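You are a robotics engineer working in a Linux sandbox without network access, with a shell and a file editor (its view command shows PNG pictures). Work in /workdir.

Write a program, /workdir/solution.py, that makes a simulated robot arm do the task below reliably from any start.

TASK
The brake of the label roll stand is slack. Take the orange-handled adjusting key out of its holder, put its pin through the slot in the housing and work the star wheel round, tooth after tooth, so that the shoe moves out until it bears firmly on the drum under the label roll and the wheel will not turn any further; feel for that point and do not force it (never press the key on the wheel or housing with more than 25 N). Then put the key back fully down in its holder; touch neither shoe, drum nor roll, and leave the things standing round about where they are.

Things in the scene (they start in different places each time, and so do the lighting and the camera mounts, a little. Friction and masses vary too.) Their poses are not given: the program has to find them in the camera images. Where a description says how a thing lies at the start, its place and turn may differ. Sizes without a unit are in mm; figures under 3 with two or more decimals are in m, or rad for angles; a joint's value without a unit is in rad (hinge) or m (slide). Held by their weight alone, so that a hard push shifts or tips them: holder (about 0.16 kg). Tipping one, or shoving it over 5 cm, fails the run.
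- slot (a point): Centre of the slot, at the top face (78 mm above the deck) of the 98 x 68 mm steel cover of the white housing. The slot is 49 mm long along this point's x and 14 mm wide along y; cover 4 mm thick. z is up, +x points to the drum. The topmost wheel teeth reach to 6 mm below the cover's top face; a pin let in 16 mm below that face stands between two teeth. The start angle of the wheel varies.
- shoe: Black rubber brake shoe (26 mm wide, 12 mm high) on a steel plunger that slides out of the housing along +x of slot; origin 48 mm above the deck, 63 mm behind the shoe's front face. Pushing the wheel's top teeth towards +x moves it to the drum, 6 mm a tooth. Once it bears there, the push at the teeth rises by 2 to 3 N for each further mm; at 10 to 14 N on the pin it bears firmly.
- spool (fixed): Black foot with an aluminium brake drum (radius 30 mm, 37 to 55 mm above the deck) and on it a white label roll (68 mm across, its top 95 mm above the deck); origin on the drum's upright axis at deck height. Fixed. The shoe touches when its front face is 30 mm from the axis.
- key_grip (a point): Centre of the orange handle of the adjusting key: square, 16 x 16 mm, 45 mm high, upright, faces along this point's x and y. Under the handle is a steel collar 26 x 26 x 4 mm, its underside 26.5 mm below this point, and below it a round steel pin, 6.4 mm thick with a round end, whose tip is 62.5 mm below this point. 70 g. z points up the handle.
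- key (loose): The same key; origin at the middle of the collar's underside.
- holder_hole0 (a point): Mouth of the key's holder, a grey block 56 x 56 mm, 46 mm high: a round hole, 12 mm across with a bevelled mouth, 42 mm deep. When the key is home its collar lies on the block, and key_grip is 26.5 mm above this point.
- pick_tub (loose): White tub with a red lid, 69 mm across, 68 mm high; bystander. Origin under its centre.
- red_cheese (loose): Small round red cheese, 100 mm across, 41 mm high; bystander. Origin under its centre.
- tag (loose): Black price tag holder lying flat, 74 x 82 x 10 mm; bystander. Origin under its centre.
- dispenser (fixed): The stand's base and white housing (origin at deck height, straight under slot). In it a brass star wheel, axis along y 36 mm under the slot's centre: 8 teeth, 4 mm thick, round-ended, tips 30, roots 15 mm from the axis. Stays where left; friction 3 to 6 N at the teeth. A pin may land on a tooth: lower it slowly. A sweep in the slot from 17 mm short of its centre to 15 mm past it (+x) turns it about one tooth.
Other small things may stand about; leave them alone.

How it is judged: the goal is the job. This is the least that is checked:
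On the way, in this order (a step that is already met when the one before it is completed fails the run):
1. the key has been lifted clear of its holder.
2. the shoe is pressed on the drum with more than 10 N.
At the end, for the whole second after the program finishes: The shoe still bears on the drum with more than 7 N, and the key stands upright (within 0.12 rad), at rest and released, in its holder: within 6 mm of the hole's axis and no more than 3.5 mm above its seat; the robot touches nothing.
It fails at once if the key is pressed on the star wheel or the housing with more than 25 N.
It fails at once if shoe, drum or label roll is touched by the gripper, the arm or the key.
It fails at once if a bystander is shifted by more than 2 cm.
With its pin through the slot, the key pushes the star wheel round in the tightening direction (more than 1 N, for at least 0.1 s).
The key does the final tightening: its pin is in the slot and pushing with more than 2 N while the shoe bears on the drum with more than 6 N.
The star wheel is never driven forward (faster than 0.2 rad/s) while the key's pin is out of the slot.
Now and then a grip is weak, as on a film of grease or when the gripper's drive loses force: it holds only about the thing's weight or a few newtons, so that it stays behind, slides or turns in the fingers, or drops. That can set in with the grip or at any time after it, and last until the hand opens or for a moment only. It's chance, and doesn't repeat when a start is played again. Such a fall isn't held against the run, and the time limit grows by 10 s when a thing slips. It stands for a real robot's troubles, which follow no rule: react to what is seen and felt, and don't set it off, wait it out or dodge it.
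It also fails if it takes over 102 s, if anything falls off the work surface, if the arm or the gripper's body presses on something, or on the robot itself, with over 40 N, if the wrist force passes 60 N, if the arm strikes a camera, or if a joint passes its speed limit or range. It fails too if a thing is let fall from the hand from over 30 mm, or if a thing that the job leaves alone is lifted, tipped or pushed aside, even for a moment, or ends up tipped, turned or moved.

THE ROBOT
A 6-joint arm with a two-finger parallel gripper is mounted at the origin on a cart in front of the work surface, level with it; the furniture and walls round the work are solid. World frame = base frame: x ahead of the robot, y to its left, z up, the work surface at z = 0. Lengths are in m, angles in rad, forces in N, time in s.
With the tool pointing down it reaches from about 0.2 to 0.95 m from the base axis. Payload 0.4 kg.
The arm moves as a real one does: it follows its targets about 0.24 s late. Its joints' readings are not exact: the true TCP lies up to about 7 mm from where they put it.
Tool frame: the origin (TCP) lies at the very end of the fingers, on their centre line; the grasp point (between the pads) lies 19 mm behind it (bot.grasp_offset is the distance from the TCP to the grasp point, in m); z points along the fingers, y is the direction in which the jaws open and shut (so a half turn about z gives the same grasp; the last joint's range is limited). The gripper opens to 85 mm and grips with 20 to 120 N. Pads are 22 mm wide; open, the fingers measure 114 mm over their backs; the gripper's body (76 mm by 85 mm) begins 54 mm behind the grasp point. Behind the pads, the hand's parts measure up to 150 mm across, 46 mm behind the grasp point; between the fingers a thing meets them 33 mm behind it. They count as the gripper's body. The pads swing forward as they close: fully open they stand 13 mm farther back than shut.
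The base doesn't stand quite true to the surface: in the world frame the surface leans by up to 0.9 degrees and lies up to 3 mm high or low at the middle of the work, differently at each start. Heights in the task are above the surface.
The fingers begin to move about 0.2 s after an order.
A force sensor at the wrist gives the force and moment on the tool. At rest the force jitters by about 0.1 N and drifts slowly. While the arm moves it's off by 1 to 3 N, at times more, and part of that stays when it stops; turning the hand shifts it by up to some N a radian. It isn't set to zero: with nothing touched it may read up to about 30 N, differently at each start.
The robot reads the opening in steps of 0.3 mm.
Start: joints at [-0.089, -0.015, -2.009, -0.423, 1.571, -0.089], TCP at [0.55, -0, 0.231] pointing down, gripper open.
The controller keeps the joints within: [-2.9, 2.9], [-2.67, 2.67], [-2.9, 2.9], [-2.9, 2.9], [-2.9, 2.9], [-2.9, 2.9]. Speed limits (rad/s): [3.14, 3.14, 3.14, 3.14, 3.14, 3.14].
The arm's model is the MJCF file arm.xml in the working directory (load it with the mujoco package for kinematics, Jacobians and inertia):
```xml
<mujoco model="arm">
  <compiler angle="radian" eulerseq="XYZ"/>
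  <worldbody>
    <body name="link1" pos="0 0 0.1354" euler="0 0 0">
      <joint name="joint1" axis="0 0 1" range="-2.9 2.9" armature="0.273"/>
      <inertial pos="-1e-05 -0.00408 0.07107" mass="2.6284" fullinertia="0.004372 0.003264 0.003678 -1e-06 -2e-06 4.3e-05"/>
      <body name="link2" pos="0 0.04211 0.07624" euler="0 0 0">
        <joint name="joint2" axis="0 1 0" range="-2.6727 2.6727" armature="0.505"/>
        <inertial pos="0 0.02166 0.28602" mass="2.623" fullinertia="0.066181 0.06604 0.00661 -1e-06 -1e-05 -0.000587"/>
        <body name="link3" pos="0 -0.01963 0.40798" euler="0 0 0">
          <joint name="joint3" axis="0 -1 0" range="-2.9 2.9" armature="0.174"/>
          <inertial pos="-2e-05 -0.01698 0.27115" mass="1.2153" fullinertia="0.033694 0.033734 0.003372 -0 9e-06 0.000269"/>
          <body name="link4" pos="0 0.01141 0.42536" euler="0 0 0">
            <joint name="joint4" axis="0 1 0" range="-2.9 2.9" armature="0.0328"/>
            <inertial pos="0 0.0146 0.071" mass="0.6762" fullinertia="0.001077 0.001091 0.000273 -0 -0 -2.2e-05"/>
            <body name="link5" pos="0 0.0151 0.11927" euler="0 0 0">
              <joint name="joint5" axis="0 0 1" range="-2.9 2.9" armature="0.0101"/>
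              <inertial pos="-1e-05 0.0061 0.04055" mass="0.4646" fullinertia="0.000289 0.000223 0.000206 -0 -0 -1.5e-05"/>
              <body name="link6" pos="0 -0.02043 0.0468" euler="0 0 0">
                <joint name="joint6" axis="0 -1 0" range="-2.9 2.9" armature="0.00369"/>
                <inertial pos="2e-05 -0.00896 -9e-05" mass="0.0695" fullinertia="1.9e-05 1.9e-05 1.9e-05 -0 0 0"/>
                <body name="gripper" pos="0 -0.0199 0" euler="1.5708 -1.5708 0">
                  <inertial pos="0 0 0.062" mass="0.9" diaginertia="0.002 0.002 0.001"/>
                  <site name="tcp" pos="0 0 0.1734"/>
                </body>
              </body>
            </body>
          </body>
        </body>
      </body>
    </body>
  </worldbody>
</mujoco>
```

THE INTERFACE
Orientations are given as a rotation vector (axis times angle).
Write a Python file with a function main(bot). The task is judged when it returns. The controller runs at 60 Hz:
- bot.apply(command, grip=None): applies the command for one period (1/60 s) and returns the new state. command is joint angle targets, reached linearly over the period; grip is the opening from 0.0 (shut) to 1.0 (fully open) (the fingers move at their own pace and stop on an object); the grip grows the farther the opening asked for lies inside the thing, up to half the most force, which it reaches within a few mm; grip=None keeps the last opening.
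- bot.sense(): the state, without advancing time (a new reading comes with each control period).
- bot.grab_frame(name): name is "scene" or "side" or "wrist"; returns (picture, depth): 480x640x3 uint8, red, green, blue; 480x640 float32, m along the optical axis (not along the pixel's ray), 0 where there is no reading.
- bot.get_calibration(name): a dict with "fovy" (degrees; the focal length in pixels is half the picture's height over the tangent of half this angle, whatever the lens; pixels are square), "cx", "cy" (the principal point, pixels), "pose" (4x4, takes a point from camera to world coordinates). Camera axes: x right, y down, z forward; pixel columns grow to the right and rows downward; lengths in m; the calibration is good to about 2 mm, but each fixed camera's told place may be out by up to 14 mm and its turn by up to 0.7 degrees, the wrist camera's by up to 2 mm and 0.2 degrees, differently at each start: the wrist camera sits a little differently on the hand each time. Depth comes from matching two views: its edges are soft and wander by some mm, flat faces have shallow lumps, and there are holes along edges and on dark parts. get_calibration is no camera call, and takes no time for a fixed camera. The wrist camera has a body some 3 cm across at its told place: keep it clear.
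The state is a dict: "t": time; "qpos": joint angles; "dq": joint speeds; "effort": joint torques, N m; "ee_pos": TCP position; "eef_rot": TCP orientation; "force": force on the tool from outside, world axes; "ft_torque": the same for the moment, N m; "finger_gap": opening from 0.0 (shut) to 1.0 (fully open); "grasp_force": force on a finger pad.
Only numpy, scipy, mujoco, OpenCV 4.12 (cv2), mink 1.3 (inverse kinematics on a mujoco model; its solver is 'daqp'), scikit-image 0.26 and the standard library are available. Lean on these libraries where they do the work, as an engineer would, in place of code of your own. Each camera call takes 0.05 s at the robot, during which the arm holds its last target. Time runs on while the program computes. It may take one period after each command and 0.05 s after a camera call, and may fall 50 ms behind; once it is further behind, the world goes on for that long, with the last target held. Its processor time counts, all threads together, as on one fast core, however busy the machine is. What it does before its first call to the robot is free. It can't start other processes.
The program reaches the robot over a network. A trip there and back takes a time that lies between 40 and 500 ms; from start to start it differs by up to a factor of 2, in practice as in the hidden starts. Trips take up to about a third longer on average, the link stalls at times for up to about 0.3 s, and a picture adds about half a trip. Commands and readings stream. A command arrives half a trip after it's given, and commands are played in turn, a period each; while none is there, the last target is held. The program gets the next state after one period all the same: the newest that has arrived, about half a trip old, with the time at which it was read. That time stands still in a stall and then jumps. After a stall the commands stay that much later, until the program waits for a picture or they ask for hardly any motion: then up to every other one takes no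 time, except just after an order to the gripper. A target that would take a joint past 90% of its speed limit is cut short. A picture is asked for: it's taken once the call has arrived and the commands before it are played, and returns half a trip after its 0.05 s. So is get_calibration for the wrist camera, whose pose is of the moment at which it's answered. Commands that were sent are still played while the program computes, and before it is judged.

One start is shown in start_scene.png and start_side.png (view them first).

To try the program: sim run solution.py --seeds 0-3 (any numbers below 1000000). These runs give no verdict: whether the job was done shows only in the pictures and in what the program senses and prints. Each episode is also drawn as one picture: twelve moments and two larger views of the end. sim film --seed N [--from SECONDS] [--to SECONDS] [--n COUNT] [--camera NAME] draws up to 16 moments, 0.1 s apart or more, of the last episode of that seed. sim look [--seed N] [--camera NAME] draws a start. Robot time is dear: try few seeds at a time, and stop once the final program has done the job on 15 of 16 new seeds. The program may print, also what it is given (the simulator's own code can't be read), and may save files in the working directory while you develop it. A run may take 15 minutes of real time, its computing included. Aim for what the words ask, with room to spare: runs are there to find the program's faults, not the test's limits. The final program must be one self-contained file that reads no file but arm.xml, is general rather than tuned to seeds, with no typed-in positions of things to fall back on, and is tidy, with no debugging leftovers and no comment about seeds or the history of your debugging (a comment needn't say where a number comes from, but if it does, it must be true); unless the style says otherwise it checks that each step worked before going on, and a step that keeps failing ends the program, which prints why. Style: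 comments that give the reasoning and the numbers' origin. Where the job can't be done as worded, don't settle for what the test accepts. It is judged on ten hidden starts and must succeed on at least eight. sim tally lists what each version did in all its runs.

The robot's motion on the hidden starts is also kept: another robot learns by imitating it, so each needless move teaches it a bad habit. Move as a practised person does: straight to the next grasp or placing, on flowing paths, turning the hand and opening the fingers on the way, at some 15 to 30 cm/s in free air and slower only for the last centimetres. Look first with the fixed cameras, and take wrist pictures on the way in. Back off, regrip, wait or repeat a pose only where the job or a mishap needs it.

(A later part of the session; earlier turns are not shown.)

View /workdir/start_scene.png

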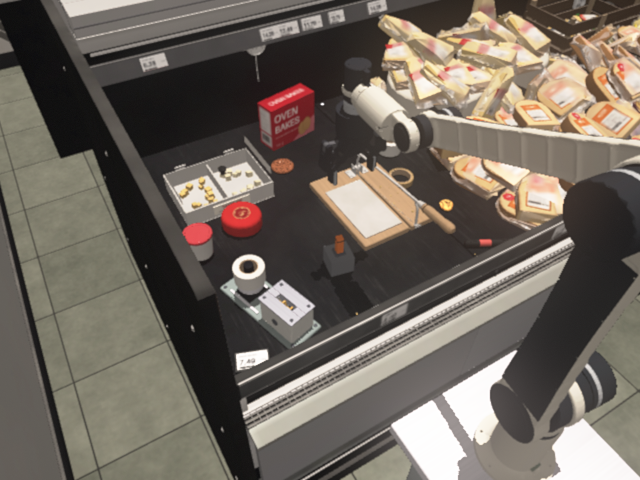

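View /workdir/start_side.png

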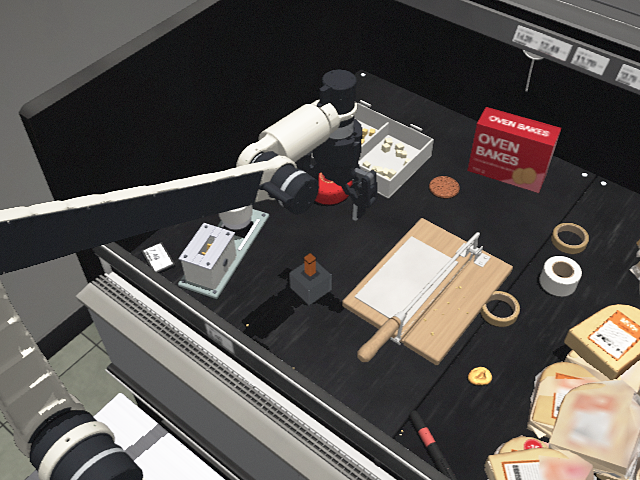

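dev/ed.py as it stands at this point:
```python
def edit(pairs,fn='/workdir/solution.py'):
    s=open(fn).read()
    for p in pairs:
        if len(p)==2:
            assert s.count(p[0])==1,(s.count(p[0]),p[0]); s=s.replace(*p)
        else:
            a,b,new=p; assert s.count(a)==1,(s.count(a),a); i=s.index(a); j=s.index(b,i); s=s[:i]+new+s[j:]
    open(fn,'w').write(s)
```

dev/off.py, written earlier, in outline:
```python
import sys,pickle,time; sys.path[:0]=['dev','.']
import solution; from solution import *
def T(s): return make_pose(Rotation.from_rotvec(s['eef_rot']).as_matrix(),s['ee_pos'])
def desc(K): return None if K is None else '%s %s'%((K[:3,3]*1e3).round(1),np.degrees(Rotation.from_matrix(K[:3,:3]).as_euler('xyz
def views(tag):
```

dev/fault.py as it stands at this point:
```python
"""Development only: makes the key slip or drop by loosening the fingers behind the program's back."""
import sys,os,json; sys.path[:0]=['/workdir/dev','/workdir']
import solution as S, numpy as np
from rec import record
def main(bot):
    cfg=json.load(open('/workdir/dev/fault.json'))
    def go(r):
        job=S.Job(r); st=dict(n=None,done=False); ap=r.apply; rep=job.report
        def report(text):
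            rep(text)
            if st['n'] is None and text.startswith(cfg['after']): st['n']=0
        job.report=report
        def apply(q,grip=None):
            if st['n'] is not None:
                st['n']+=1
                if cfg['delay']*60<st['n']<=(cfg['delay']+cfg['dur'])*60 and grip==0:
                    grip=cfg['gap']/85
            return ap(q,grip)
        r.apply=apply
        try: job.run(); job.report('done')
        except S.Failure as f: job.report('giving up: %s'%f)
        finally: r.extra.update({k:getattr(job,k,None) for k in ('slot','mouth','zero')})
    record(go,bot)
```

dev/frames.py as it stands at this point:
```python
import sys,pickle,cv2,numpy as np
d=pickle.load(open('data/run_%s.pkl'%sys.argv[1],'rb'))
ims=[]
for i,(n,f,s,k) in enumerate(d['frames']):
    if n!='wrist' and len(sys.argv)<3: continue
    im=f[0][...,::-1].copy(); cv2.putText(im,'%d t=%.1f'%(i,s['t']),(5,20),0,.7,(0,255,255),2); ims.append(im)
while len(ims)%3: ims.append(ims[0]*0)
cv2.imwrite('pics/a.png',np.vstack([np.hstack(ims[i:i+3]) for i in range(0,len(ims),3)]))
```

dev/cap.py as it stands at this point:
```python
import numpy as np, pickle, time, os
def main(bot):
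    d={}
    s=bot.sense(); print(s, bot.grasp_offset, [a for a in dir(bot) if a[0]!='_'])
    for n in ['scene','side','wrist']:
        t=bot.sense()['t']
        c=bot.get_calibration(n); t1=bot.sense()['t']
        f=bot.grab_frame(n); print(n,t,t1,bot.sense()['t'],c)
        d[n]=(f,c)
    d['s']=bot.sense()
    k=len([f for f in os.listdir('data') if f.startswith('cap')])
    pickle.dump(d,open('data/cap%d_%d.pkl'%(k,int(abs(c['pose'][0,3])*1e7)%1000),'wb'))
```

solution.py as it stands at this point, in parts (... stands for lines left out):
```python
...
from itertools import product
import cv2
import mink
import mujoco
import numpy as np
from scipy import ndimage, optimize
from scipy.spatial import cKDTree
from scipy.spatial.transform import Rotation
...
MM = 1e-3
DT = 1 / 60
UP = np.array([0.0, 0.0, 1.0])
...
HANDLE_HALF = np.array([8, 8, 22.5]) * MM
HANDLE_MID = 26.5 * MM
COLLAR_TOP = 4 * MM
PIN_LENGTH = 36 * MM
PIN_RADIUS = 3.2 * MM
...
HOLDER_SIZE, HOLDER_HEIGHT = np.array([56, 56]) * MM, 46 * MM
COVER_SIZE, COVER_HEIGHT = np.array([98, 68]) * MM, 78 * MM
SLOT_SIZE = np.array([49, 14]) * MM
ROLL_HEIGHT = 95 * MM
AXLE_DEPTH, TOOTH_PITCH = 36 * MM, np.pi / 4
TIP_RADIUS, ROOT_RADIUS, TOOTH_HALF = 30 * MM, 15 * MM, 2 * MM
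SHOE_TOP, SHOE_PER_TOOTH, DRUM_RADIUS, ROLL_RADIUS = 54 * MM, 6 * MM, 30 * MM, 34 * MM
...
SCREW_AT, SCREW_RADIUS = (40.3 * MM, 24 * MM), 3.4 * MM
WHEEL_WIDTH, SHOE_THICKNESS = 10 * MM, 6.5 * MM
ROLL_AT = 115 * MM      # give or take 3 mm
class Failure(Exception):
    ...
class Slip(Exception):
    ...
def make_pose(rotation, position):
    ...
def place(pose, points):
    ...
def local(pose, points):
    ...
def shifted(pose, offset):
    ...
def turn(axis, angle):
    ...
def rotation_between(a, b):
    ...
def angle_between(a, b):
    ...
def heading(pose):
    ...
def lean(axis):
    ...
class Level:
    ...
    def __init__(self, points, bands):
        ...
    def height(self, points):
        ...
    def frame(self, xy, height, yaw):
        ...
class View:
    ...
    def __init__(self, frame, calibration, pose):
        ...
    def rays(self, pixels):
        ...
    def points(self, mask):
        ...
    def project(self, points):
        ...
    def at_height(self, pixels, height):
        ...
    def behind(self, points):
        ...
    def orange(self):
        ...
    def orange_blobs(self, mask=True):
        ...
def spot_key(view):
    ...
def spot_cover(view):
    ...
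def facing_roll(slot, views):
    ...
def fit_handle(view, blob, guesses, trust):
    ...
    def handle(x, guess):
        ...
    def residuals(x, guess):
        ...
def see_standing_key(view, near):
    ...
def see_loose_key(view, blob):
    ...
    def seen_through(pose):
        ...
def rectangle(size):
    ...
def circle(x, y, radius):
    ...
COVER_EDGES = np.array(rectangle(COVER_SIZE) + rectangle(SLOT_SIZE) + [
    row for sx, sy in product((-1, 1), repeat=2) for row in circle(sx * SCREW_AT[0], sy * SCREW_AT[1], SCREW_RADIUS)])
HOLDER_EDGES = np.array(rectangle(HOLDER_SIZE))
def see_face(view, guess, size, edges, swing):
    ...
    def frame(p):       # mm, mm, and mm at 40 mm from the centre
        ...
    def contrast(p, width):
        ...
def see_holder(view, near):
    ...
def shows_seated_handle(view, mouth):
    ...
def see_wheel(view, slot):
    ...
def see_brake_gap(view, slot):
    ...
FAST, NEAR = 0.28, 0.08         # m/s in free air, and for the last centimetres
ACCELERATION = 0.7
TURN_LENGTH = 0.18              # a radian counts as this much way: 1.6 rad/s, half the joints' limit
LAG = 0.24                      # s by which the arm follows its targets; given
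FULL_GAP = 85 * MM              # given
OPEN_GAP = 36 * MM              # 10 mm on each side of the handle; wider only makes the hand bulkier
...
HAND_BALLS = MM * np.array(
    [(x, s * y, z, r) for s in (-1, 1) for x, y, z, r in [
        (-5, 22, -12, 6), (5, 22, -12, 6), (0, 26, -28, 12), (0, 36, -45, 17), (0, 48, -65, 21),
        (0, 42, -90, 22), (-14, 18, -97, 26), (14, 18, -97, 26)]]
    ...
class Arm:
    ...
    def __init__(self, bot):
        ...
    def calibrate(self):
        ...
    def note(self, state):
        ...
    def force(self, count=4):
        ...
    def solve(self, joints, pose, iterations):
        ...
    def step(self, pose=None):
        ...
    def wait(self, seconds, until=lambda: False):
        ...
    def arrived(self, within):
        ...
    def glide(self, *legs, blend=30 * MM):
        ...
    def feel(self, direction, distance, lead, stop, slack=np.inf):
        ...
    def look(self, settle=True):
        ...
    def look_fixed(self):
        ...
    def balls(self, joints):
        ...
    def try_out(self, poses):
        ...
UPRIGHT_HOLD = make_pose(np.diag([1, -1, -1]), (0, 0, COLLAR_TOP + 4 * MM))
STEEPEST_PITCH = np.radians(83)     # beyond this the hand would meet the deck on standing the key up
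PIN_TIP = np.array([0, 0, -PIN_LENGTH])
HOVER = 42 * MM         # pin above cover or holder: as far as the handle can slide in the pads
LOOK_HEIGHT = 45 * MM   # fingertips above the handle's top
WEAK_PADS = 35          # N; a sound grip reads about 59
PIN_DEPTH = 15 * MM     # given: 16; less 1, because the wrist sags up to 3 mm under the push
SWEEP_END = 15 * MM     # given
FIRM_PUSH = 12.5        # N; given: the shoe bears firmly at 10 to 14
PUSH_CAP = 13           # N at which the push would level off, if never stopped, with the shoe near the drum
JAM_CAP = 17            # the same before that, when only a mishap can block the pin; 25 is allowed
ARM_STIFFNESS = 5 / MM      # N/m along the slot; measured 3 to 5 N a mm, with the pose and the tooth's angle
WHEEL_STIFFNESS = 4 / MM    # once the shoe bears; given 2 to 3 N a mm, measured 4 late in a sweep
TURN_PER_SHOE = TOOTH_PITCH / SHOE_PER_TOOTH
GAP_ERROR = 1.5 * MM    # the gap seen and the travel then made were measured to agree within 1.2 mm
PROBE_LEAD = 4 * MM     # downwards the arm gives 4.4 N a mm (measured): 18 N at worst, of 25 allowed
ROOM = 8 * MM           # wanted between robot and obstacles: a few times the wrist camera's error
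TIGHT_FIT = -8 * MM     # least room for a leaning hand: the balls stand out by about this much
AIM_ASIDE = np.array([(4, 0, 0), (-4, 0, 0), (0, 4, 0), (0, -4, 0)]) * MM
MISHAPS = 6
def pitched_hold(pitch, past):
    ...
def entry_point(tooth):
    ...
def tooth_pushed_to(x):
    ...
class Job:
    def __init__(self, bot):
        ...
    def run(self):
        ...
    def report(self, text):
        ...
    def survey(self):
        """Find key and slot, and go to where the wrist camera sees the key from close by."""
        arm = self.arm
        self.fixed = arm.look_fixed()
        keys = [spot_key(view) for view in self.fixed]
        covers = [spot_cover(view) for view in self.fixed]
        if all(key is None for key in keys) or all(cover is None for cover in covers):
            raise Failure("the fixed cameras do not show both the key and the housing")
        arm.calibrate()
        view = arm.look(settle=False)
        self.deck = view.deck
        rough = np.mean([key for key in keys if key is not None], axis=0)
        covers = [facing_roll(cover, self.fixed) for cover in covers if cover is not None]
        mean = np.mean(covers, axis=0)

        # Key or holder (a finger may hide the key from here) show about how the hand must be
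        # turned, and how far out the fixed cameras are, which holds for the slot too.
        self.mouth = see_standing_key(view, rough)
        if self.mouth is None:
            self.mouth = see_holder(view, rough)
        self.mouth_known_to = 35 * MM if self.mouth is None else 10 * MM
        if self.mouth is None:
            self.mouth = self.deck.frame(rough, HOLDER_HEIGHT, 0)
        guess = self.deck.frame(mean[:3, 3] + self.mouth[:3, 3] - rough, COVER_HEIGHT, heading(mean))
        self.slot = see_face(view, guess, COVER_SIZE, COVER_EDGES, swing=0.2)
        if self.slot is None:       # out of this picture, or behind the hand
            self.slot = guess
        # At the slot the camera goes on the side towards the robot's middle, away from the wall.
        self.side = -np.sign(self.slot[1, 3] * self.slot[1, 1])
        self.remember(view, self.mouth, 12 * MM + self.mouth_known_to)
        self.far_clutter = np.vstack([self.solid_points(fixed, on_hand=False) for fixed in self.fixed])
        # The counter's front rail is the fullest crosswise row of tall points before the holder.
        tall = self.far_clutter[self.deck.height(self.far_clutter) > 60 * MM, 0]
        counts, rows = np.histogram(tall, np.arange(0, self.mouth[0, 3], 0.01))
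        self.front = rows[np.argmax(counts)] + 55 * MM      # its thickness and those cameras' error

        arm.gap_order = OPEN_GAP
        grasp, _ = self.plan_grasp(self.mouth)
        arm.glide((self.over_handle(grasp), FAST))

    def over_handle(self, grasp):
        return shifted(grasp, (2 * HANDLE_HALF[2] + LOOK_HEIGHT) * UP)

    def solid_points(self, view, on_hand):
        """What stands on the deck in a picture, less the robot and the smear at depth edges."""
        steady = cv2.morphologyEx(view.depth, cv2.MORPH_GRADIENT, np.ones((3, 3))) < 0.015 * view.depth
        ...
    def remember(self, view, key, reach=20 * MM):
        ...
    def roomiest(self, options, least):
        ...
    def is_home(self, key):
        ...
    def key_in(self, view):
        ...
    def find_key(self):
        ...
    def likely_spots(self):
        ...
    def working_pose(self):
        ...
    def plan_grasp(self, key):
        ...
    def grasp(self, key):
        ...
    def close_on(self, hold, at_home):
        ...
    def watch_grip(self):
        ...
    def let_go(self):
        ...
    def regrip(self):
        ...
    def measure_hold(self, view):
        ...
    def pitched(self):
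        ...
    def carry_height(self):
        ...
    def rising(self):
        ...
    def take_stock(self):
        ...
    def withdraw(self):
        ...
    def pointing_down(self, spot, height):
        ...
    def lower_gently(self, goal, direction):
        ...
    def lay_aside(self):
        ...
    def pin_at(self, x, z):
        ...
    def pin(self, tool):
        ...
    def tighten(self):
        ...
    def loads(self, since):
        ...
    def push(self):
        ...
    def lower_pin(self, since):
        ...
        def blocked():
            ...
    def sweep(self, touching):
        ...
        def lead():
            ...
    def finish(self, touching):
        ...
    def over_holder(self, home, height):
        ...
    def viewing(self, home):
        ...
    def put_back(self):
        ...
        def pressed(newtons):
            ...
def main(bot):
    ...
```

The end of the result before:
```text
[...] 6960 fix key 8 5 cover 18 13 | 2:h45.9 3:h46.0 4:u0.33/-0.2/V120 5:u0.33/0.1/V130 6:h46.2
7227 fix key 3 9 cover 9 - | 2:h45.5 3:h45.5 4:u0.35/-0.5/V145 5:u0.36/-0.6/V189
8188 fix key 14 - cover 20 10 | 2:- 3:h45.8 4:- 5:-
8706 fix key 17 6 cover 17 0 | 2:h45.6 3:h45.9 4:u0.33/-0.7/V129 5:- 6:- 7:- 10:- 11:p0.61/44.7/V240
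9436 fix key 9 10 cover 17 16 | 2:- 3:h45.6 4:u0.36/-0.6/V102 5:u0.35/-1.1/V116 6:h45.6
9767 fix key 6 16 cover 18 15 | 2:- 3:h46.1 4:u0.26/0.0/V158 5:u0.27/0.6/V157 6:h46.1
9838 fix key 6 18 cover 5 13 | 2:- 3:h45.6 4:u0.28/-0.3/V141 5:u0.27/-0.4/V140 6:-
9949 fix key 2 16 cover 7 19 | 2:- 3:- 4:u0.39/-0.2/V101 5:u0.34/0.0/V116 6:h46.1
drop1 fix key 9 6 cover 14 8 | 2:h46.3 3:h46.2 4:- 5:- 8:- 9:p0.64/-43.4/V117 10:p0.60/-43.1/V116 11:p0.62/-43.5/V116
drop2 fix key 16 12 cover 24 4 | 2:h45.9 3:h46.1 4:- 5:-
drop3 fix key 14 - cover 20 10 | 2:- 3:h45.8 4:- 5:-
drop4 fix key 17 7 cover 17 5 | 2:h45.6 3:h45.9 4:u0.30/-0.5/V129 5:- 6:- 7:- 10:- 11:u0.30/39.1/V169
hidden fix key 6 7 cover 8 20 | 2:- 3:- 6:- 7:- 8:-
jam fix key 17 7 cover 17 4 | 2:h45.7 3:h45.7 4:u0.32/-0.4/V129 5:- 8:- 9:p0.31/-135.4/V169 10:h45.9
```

```bash
cd /workdir; python - <<'E'
import sys; sys.path.insert(0,'dev')
from ed import edit
edit([
("        keys = [spot_key(view) for","        # Key or holder",'''        arm.calibrate()
        view = arm.look(settle=False)
        self.deck = view.deck
        rough = np.mean(self.spotted(spot_key, view, "key"), axis=0)
        mean = np.mean([facing_roll(cover, self.fixed) for cover in self.spotted(spot_cover, view, "housing")], axis=0)

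'''),
("    def over_handle",'''    def spotted(self, spot, wrist, name):
        """What the fixed cameras find, or failing them (the arm can be in their way) the wrist camera."""
        for views in (self.fixed, [wrist]):
            found = [place for place in map(spot, views) if place is not None]
            if found:
                return found
        raise Failure(f"no camera shows the {name}")

    def over_handle'''),
("[place for place in map(spot, views) if place is not None]","[thing for thing in map(spot, views) if thing is not None]"),
])
E
cat > dev/t13.py <<'E'
from off import *
ims=[]
for tag,i in (('6696',6),('9838',6),('4738',10),('6696',1),('7227',1),('1222',1)):
    d,V,S=views(tag); im=V[i].rgb[...,::-1].copy(); im[V[i].orange()]=(255,0,255); ims.append(im)
cv2.imwrite('pics/a.png',np.vstack([np.hstack(ims[:3]),np.hstack(ims[3:])]))
E
python dev/t13.py;  echo '{"after":"one tooth","delay":2.5,"dur":3.6,"gap":17.0}' > dev/fault.json; sim run dev/fault.py --seeds 14,16
```

View /workdir/pics/a.png

```text
seed 14: ran (62.98 s, 1.07 s of it while the program computed)
  peaks (forces smoothed over 0.04 s; joint_speed as a share of its limit): {'wrist_N': 13.52, 'joint_speed': 0.48}
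  printed:
      5.1 s  key gripped
      7.7 s  the shoe is 16 mm from the drum
     12.2 s  one tooth on, at 4.1 N
     16.7 s  mishap: the pin is blocked, but not by the shoe on the drum
     19.2 s  mishap: the fingers went from 17 to 14 mm
     29.2 s  key gripped
     30.1 s  mishap: the fingers went from 15 to 9 mm
     37.0 s  key gripped
     39.2 s  the shoe is 11 mm from the drum
     44.0 s  one tooth on, at 4.0 N
     48.8 s  one tooth on, at 3.9 N
     54.1 s  the shoe bears firmly, with 12.6 N on the pin
     59.8 s  key let go in its holder
     61.3 s  done
    tag 8706
seed 16: ran (73.06 s, 1.22 s of it while the program computed)
  peaks (forces smoothed over 0.04 s; joint_speed as a share of its limit): {'wrist_N': 13.35, 'joint_speed': 0.46}
  printed:
      6.0 s  key gripped
      9.3 s  the shoe is 19 mm from the drum
     15.2 s  one tooth on, at 3.9 N
     20.1 s  mishap: the pin is blocked, but not by the shoe on the drum
     22.3 s  mishap: the fingers went from 17 to 14 mm
     32.2 s  key gripped
     39.6 s  key let go in its holder
     43.5 s  key gripped
     46.5 s  the shoe is 11 mm from the drum
     51.8 s  one tooth on, at 3.9 N
     57.2 s  one tooth on, at 3.6 N
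     63.2 s  the shoe bears firmly, with 12.6 N on the pin
     69.8 s  key let go in its holder
     71.4 s  done
    tag 4738
seed 14 drawn, picture: /workdir/pics/film_35_14.png
seed 16 drawn, picture: /workdir/pics/film_35_16.png
2 run
```

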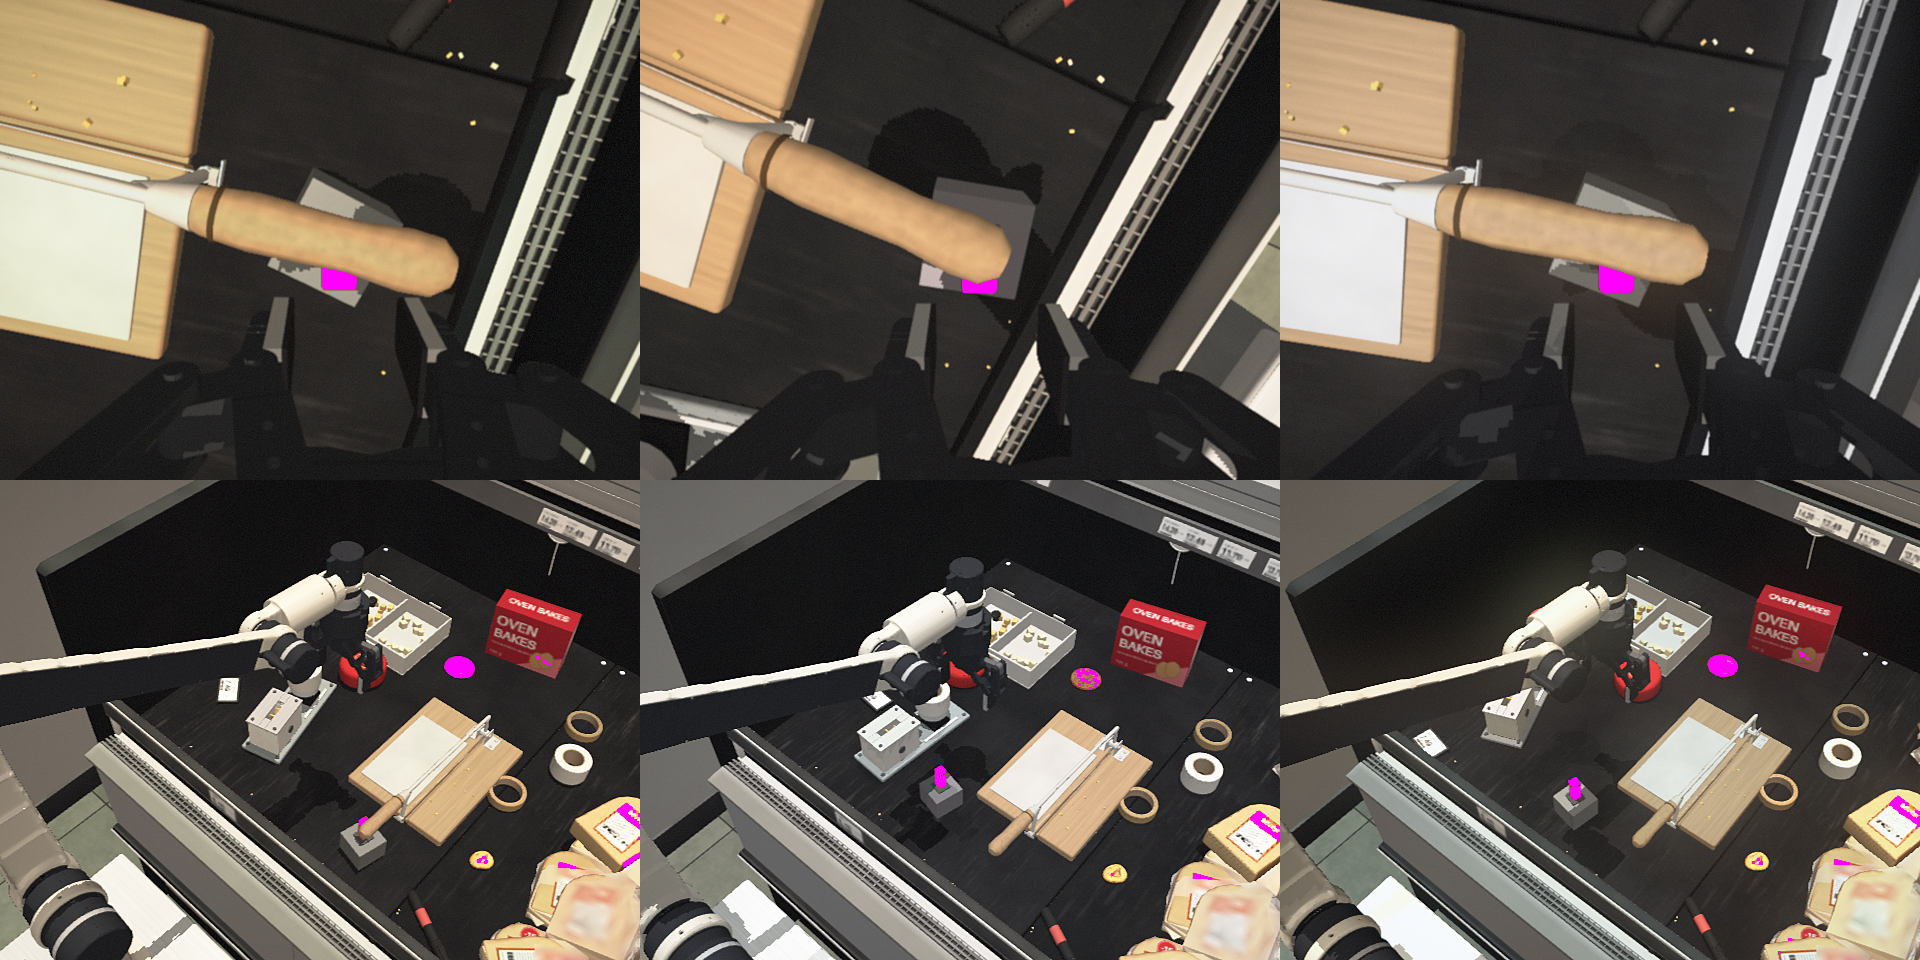

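```bash
cd /workdir; rm data/cap*; sed -i 's/; print(s, bot.grasp_offset.*$//; s/; print(n,t,t1.*$//' dev/cap.py; sed -i "s/%(k,int(abs(c\['pose'\]\[0,3\])\*1e7)%1000)/%(0,int(abs(d['scene'][1]['pose'][0,3])*1e7))/" dev/cap.py; sim run dev/cap.py --seeds 100-123 | grep -c ran; cat > dev/t14.py <<'E'
from off import *
import glob
for fn in sorted(glob.glob('data/cap*')):
    d=pickle.load(open(fn,'rb')); V=[View(*d[n],d[n][1]['pose']) for n in ['scene','side','wrist']]
    ks=[spot_key(v) for v in V]; cs=[spot_cover(v) for v in V]
    f=lambda k:'     -     ' if k is None else '%5.0f %5.0f'%tuple(k[:2]*1e3)
    g=lambda c:'       -       ' if c is None else '%5.0f %4.0f %4.0f'%(*(c[:2,3]*1e3),np.degrees(heading(facing_roll(c,V[:2]))))
    c=[c for c in cs if c is not None]; w=see_face(V[2],V[2].deck.frame(c[0][:3,3],COVER_HEIGHT,heading(facing_roll(c[0],V[:2]))),COVER_SIZE,COVER_EDGES,.2) if c else None
    print(fn[9:],*map(f,ks),'|',*map(g,cs),'|',g(w))
E
OMP_NUM_THREADS=1 python dev/t14.py
```

```text
24
_1162707.pkl   459  -161      -           -      |   450  151   21   440  145   23   464  146   18 |   454  146   16
_1176257.pkl   463  -143      -           -      |   527  128   -8   523  103   -8   526  121   -8 |   525  123   -8
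_1251936.pkl   431   -22   424   -20   425   -23 |   528  103    9   526   97   10   532   97   10 |   531   98   10
_1256934.pkl   424  -113   410   -98   410  -112 |   481   71   18   467   70   21   477   66   21 |   475   66   21
_1269956.pkl   412  -193   395  -175      -      |   524   99   16   505  100   20   525  100   16 |   525  101   16
_1270996.pkl   455    47   455    41   448    47 |   465  233   -8        -               -        |   472  226   -6
_1288467.pkl   451   -69   445   -67   446   -83 |   430  204    5   431  189    7   446  177    5 |   435  180    4
_1303401.pkl   408  -143   391  -136      -      |   488  176   -0        -          494  166    3 |   493  168    3
_1378969.pkl   451   -78   466   -80   452   -79 |   448  190   20   467  174   26   459  177   22 |   456  180   22
_1402178.pkl   436   -22   460   -23   444   -22 |   416  225   25   444  211   26        -        |   434  220   25
_1407300.pkl   431  -139      -           -      |   471  154   -0   487  119   -5   482  136    1 |   480  139    1
_1421395.pkl   441  -129   431  -140      -      |   457  196    8   450  171   -2   458  176    6 |   457  178    6
_1427172.pkl   462   -61   463   -81   466   -69 |   445  146   24   450  112   26        -        |   456  131   28
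_1438361.pkl   433    36   444    44   441    28 |   411  201    2   419  199    3        -        |   424  187    3
_1470002.pkl   432  -173   426  -176      -      |   501  126   41   513  111   37   508  122   41 |   506  123   41
_1474441.pkl   410  -186   425  -194      -      |   502  159   10   515  135   14   515  151   11 |   514  153   11
_1495204.pkl   450    11   455     8   453    10 |   513  173   10   524  153   12   528  159   11 |   528  161   11
_1505357.pkl   395  -139   396  -147      -      |   446  104   -1   452   80    2   455   79   -2 |   453   80   -3
_1540440.pkl   540    34   573    41   557    34 |   527  171    0   556  164    4   553  161   -2 |   553  163   -1
_1573340.pkl   514    69   535    72   533    70 |   406  159   39   436  152   39        -        |   433  157   33
_1574445.pkl   497    35   485    61   500    40 |   497  199   39   493  218   45   515  196   43 |   512  199   44
_1577513.pkl   450    34   455    27   447    36 |   490  198   -4   493  181    4        -        |   495  196    1
_1592802.pkl   449  -193   472  -176   474  -184 |   509  148   -7   531  165    1   529  144    0 |   528  146    1
_1608592.pkl   532    52   536    50   538    41 |   434  191   18   441  178   21   458  173   19 |   452  174   19
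```

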